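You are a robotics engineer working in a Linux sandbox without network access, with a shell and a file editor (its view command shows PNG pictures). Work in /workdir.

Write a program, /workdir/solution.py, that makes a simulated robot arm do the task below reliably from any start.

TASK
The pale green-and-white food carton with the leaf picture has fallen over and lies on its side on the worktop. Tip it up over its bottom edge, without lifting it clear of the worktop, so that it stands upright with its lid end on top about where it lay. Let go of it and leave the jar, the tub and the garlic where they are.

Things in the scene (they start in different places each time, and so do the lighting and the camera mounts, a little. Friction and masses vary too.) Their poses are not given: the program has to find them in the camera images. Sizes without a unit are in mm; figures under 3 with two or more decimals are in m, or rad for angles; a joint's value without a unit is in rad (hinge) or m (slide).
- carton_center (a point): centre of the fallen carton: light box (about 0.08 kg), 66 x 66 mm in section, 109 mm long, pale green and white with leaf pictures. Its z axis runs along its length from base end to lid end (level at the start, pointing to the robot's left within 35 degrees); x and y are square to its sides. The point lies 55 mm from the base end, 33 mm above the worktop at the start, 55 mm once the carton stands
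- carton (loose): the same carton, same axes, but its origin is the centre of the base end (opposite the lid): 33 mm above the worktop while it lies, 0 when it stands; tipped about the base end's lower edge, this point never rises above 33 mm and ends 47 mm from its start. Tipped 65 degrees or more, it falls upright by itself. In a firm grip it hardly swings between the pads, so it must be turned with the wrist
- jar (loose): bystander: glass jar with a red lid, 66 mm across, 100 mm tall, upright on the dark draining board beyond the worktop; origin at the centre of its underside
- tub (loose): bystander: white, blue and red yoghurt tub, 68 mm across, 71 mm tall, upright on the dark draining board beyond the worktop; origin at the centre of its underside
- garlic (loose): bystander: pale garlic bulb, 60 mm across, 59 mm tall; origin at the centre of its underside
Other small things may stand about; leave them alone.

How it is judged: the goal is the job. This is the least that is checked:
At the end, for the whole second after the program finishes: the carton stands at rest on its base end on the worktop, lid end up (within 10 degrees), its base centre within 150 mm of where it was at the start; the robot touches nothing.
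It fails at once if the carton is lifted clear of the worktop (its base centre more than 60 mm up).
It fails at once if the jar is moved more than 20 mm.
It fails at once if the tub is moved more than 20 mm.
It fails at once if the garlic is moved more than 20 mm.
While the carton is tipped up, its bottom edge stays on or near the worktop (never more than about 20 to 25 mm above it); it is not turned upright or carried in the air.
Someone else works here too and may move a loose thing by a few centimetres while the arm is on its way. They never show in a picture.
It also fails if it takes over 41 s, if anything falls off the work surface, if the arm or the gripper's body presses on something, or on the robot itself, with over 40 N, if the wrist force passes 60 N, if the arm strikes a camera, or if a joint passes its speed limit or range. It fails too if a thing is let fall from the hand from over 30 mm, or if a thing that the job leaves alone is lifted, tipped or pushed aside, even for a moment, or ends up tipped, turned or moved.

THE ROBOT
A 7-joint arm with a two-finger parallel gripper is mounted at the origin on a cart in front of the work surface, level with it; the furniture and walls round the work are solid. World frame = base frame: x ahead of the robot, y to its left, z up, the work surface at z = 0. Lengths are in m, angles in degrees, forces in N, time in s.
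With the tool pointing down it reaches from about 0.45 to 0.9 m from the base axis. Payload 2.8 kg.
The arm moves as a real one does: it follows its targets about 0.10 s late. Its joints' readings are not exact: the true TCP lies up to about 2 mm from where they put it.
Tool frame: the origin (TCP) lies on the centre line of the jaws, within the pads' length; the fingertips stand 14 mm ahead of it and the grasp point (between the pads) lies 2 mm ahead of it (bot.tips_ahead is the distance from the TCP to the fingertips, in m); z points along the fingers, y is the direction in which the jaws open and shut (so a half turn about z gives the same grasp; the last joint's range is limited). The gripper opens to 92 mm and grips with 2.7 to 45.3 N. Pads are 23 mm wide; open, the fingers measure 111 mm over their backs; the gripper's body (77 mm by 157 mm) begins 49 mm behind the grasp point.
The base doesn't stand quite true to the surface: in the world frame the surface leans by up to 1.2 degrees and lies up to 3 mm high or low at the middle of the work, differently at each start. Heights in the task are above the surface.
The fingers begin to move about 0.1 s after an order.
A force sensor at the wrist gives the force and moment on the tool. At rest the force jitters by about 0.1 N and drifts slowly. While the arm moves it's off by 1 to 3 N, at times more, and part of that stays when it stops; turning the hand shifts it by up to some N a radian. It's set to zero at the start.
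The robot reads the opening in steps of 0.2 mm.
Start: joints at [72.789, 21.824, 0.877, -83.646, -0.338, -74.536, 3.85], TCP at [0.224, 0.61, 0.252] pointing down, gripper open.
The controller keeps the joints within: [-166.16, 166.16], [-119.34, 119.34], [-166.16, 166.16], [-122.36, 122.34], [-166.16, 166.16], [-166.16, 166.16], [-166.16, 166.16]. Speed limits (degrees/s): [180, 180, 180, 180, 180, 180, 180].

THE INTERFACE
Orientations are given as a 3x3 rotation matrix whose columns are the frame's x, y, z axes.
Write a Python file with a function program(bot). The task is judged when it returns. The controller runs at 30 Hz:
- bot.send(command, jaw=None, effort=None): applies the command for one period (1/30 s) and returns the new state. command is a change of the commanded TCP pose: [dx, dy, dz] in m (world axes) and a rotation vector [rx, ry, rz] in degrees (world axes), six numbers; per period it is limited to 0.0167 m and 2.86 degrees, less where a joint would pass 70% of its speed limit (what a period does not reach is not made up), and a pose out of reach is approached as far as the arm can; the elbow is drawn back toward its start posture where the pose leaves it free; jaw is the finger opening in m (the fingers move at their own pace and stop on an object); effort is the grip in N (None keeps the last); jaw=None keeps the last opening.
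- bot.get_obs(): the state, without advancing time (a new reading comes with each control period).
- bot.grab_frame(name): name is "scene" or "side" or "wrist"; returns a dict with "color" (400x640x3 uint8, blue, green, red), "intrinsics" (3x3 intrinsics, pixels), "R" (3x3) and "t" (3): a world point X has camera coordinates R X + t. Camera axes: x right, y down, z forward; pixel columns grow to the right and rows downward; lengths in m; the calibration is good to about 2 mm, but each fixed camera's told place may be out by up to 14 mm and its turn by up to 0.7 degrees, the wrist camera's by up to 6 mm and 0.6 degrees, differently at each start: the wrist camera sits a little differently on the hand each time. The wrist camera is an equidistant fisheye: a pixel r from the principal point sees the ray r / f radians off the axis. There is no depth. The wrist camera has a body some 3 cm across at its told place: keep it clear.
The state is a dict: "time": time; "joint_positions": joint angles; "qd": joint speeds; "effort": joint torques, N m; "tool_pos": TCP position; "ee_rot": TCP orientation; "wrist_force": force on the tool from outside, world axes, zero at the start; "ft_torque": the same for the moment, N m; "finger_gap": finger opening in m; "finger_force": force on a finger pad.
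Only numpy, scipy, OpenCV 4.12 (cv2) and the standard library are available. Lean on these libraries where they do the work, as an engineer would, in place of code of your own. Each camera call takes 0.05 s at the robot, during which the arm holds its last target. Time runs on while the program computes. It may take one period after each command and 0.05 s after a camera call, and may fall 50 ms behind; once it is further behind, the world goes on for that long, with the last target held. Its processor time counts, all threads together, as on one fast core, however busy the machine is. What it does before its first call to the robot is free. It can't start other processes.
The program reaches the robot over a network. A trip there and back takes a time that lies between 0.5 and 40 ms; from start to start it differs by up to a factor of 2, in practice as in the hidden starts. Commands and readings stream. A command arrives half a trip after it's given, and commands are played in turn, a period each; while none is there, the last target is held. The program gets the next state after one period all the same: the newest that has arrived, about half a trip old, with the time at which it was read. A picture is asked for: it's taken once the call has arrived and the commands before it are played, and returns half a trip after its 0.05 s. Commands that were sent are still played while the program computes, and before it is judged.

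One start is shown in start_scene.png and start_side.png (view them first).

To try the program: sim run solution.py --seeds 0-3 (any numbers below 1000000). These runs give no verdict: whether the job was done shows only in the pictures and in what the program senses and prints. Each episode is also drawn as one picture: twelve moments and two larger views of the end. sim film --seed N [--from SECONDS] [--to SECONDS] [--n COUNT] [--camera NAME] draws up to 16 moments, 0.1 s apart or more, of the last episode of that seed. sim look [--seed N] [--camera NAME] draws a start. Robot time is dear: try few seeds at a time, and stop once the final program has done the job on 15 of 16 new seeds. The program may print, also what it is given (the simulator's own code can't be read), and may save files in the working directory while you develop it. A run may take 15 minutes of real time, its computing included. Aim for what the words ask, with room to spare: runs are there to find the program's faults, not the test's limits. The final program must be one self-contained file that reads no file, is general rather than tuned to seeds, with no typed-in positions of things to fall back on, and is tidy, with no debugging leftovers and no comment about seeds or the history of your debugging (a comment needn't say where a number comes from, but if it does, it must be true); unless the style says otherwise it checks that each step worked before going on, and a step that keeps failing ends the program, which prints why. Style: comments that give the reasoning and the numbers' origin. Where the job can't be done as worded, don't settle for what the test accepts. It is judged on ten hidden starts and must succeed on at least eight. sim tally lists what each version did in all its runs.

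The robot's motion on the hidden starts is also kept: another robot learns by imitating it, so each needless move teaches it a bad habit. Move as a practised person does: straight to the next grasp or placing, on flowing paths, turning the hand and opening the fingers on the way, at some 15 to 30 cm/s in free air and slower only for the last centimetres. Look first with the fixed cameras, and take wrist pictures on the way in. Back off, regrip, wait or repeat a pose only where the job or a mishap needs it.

View /workdir/start_scene.png

View /workdir/start_side.png

```bash
cd /workdir; ls -la; sim --help; sim run --help; sim look --help; sim film --help; nproc; python3 -V
```

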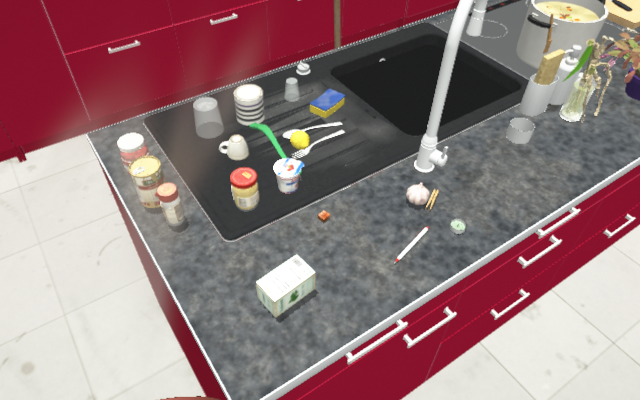

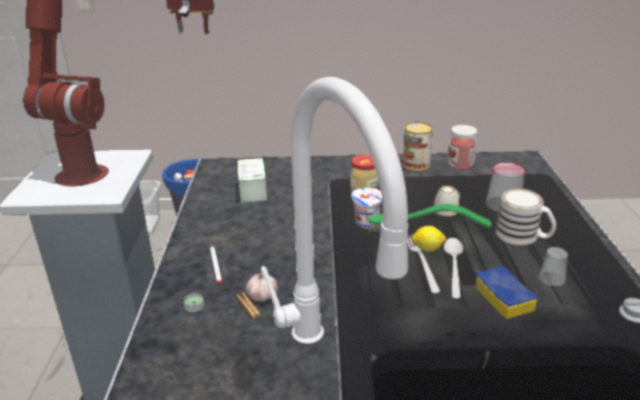

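```text
total 704
drwxr-xr-x  3 agent agent   4096 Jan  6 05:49 .
drwxr-xr-x 23 root  root    4096 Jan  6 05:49 ..
drwxr-xr-x  2 agent agent   4096 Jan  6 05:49 pics
-rw-r--r--  1 agent agent 351072 Jan  1  1970 start_scene.png
-rw-r--r--  1 agent agent 353028 Jan  1  1970 start_side.png
usage: sim [-h] {run,look,film,tally} ...

positional arguments:
  {run,look,film,tally}

options:
  -h, --help            show this help message and exit
usage: sim run [-h] [--seeds SEEDS] [--film] program

positional arguments:
  program

options:
  -h, --help     show this help message and exit
  --seeds SEEDS
  --film
usage: sim look [-h] [--seed SEED] [--camera CAMERA]

options:
  -h, --help       show this help message and exit
  --seed SEED
  --camera CAMERA
usage: sim film [-h] [--seed SEED] [--from START] [--to STOP] [--n N]
                [--camera CAMERA]

options:
  -h, --help       show this help message and exit
  --seed SEED
  --from START
  --to STOP
  --n N
  --camera CAMERA
4
Python 3.13.15
```

```bash
cd /workdir; mkdir -p d; cat > probe.py <<'E'
import numpy as np, cv2, pickle, time,os
def program(bot):
    np.set_printoptions(precision=4,suppress=True)
    o=bot.get_obs(); print(o, bot.tips_ahead, [a for a in dir(bot) if a[0]!='_'])
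    F={}
    for n in ('scene','side','wrist'):
        f=bot.grab_frame(n); F[n]=f
        print(n,f.keys(),f['intrinsics'],f['R'],-f['R'].T@f['t'])
    k=len(os.listdir('/workdir/d'))
    pickle.dump((o,F),open('/workdir/d/p%d_%d.pkl'%(k,os.getpid()),'wb'))
E
sim run probe.py --seeds 0; ls d pics; for s in 1 2 3 4 5 6; do sim look --seed $s; done; ls pics
```

```text
seed 0: ran (1.47 s)
  peaks (forces smoothed over 0.04 s; joint_speed as a share of its limit): {'wrist_N': 0.03, 'joint_speed': 0.0}
  printed:
    {'time': 0.0, 'joint_positions': array([ 72.8927,  21.9846,   1.0165, -83.6516,  -0.1767, -74.3852,
             3.9202]), 'qd': array([-0.1625, -0.0602, -0.1144,  0.0069, -0.0045,  0.202 ,  0.0169]), 'effort': array([ -0.0725, -21.25  ,  -1.0512,  11.981 ,  -0.5481,  -0.041 ,
             0.022 ]), 'tool_pos': array([0.2211, 0.6122, 0.2504]), 'ee_rot': array([[ 0.3426,  0.9395, -0.0036],
           [ 0.9395, -0.3426,  0.0007],
           [-0.0006, -0.0036, -1.    ]]), 'wrist_force': array([0., 0., 0.]), 'ft_torque': array([-0.0014, -0.0009, -0.0022]), 'finger_force': 0.0, 'finger_gap': 0.09165} 0.014 ['PlanningError', 'get_obs', 'grab_frame', 'send', 'tips_ahead']
    scene dict_keys(['color', 'intrinsics', 'R', 't']) [[483.3338   0.     315.7561]
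     [  0.     483.3338 200.2101]
     [  0.       0.       1.    ]] [[-0.5824 -0.8123 -0.0302]
     [-0.5973  0.4529 -0.662 ]
     [ 0.5514 -0.3675 -0.7489]] [-0.0349  0.1303  0.9137]
    side dict_keys(['color', 'intrinsics', 'R', 't']) [[586.4653   0.     321.9874]
     [  0.     586.4653 195.0536]
     [  0.       0.       1.    ]] [[ 0.9996 -0.0088 -0.0267]
     [-0.0277 -0.4635 -0.8856]
     [-0.0046  0.886  -0.4636]] [ 0.621  -1.4414  0.6627]
    wrist dict_keys(['color', 'intrinsics', 'R', 't']) [[309.7069   0.     321.3392]
     [  0.     309.7069 210.3962]
     [  0.       0.       1.    ]] [[ 0.9395 -0.3425 -0.0028]
     [-0.3264 -0.8979  0.2952]
     [-0.1036 -0.2764 -0.9554]] [0.2575 0.6821 0.3782]
1 run
d:
p0_878.pkl

pics:
picture: /workdir/pics/look_1.png
picture: /workdir/pics/look_2.png
picture: /workdir/pics/look_3.png
picture: /workdir/pics/look_4.png
picture: /workdir/pics/look_5.png
picture: /workdir/pics/look_6.png
look_1.png
look_2.png
look_3.png
look_4.png
look_5.png
look_6.png
```

```bash
cd /workdir; python3 -c "
import cv2,pickle,numpy as np,glob
print(cv2.imread('pics/look_1.png').shape)
o,F=pickle.load(open(glob.glob('d/p0*')[0],'rb'))
cv2.imwrite('a.png',np.vstack([np.hstack([F['scene']['color'],F['side']['color']]),np.hstack([F['wrist']['color']]*2)]))
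"
```

View /workdir/a.png

View /workdir/pics/look_1.png

```text
(400, 640, 3)
```

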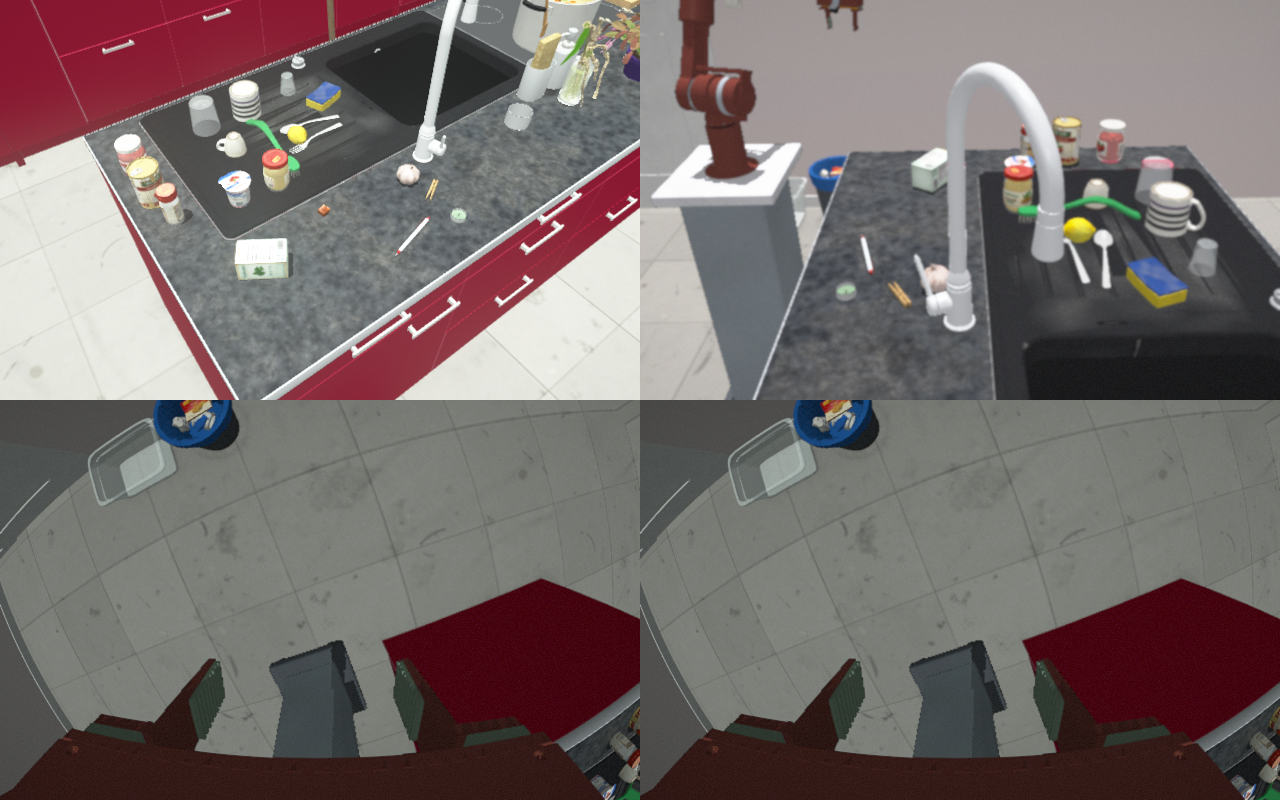

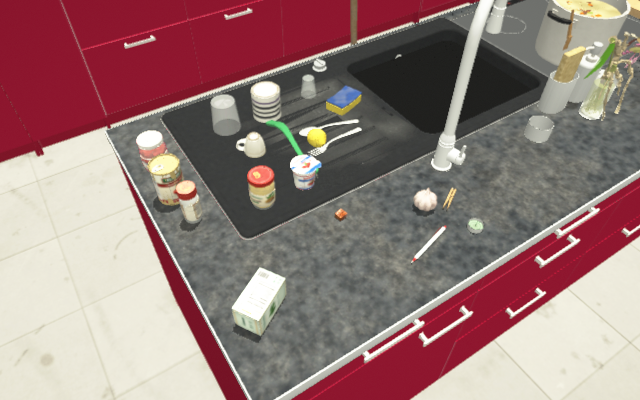

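```bash
cd /workdir; for s in 7 8 9 10 11 12; do sim look --seed $s >/dev/null; done; python3 -c "
import cv2,pickle,numpy as np,glob
I=[cv2.imread('pics/look_%d.png'%i)[100:400,60:540] for i in range(1,13)]
cv2.imwrite('a.png',np.vstack([np.hstack(I[i:i+3]) for i in (0,3,6,9)]))
o,F=pickle.load(open(glob.glob('d/p0*')[0],'rb'))
f=F['scene'];K=f['intrinsics'];R=f['R'];t=f['t']
s=0.001
A=np.array([[0,-s,1.1],[-s,0,0.3],[0,0,1]]) # col->-y,row->-x
A=np.array([[0,-s,1.1],[-s,0,0.2],[0,0,1]])
H=K@np.c_[R[:,0],R[:,1],t]@A
im=cv2.warpPerspective(f['color'],H,(1000,900),flags=cv2.WARP_INVERSE_MAP|1)
for k in range(0,1000,100):
  cv2.line(im,(k,0),(k,900),(0,255,0));cv2.line(im,(0,k),(1000,k),(0,255,0))
  cv2.putText(im,'%.1f'%(0.2-k*s),(k,12),0,.5,(0,255,255));cv2.putText(im,'%.1f'%(1.1-k*s),(0,k),0,.5,(0,255,255))
cv2.imwrite('b.png',im)
w=F['wrist'];print(o['ee_rot'].T@(-w['R'].T@w['t']-o['tool_pos']), o['ee_rot'].T@w['R'].T)
"
```

View /workdir/a.png

View /workdir/b.png

```text
[ 0.07806467  0.00979445 -0.12781904] [[ 1.53059896e-04 -9.55600005e-01 -2.94666942e-01]
 [ 9.99999655e-01 -9.42479932e-05  8.25078048e-04]
 [-8.16216355e-04 -2.94666967e-01  9.55599661e-01]]
```

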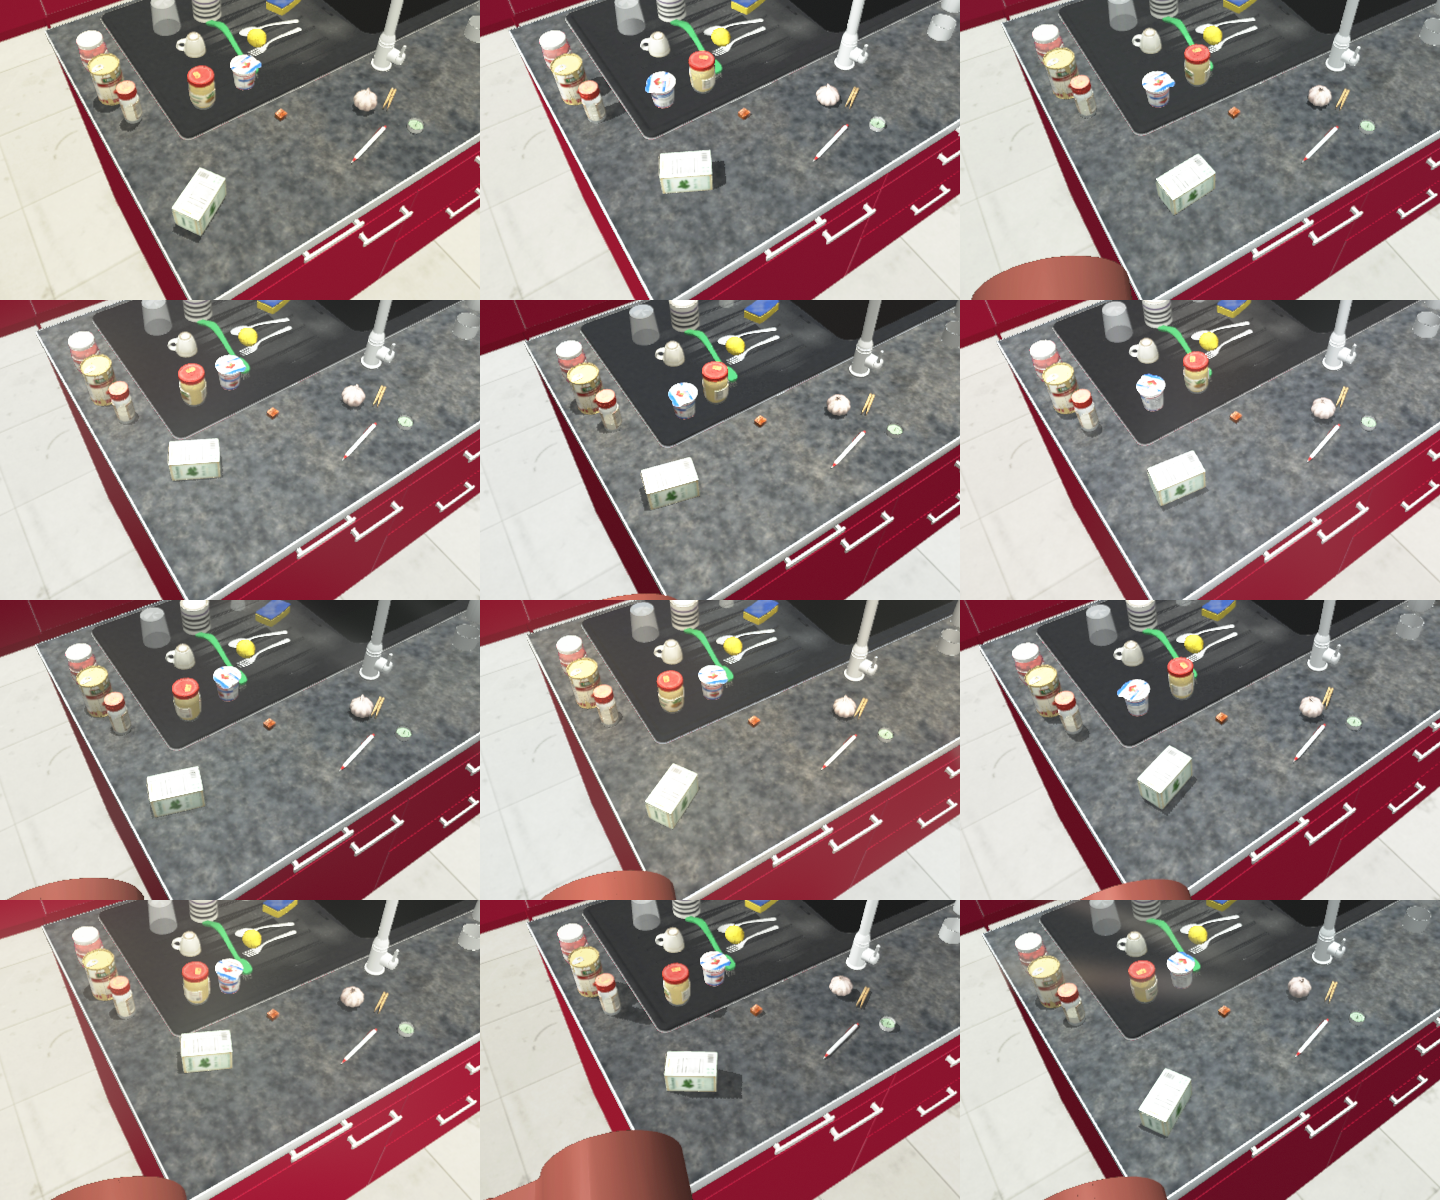

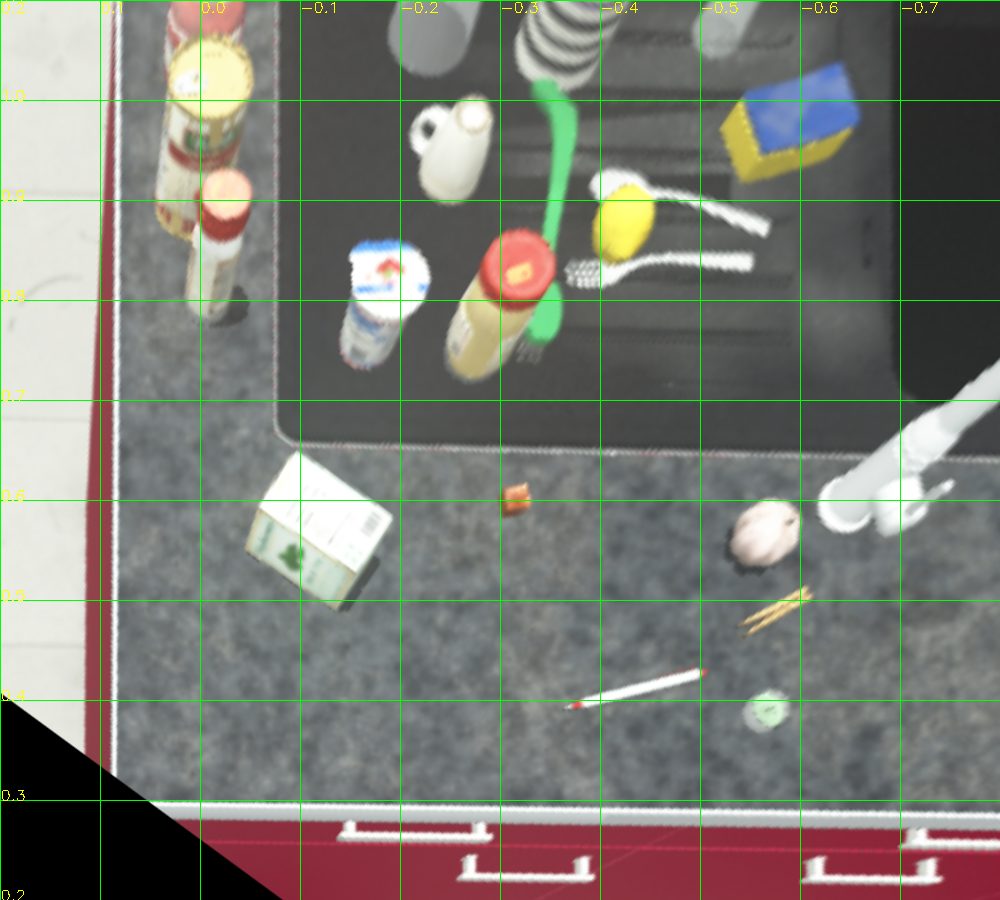

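```bash
cd /workdir; cat > probe.py <<'E'
import numpy as np, cv2, pickle, time,os
from scipy.spatial.transform import Rotation as Ro
def ori(head,tilt):
    return Ro.from_euler('ZY',[head+180,180-tilt],degrees=True)*Ro.from_euler('Z',180,degrees=True)
def program(bot):
    o=bot.get_obs(); L=[];F=[]
    st=dict(p=o['tool_pos'].copy(),R=Ro.from_matrix(o['ee_rot']))
    def go(p,h0,h1,t0,t1,T):
        p0=st['p'].copy(); n=int(T*30)
        for i in range(1,n+1):
            s=i/n; s=s*s*(3-2*s)
            pp=p0+(np.array(p)-p0)*s; R=ori(h0+(h1-h0)*s,t0+(t1-t0)*s)
            o=bot.send(np.r_[pp-st['p'],(R*st['R'].inv()).as_rotvec(degrees=True)])
            st['p'],st['R']=pp,R; L.append((o,pp,R.as_matrix()))
    def pic():
        F.append((bot.get_obs(),{n:bot.grab_frame(n) for n in('wrist','scene','side')}))
    print(ori(250,0).as_matrix(),ori(90,50).as_matrix(),o['ee_rot'])
    if np.trace(ori(250,0).as_matrix().T@o['ee_rot'])<2.9: return
    go([.6,.08,.2],250,58,0,35,4);pic()
    go([.60,-.03,.13],58,58,35,50,1);pic()
    go([.58,-.055,.095],58,58,50,50,.7);go([.58,-.055,.095],58,58,50,50,.5);pic()
    go([.56,-.08,.16],58,58,50,50,.7)
    go([.53,-.16,.2],58,58,50,-40,2.5);go([.53,-.16,.2],58,58,-40,-40,.5);pic()
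    go([.55,-.1,.2],58,120,-40,-30,2)
    go([.55,-.05,.2],120,120,-30,40,2);go([.55,-.05,.2],120,120,40,40,.5);pic()
    pickle.dump((L,F),open('/workdir/d/k.pkl','wb'))
E
python3 -c "
from probe import *
np.set_printoptions(precision=3,suppress=True)
print(ori(250,0).as_matrix(),ori(90,50).as_matrix())"
```

```text
[[ 0.342  0.94   0.   ]
 [ 0.94  -0.342  0.   ]
 [ 0.     0.    -1.   ]] [[-0.    -1.    -0.   ]
 [-0.643  0.    -0.766]
 [ 0.766 -0.    -0.643]]
```

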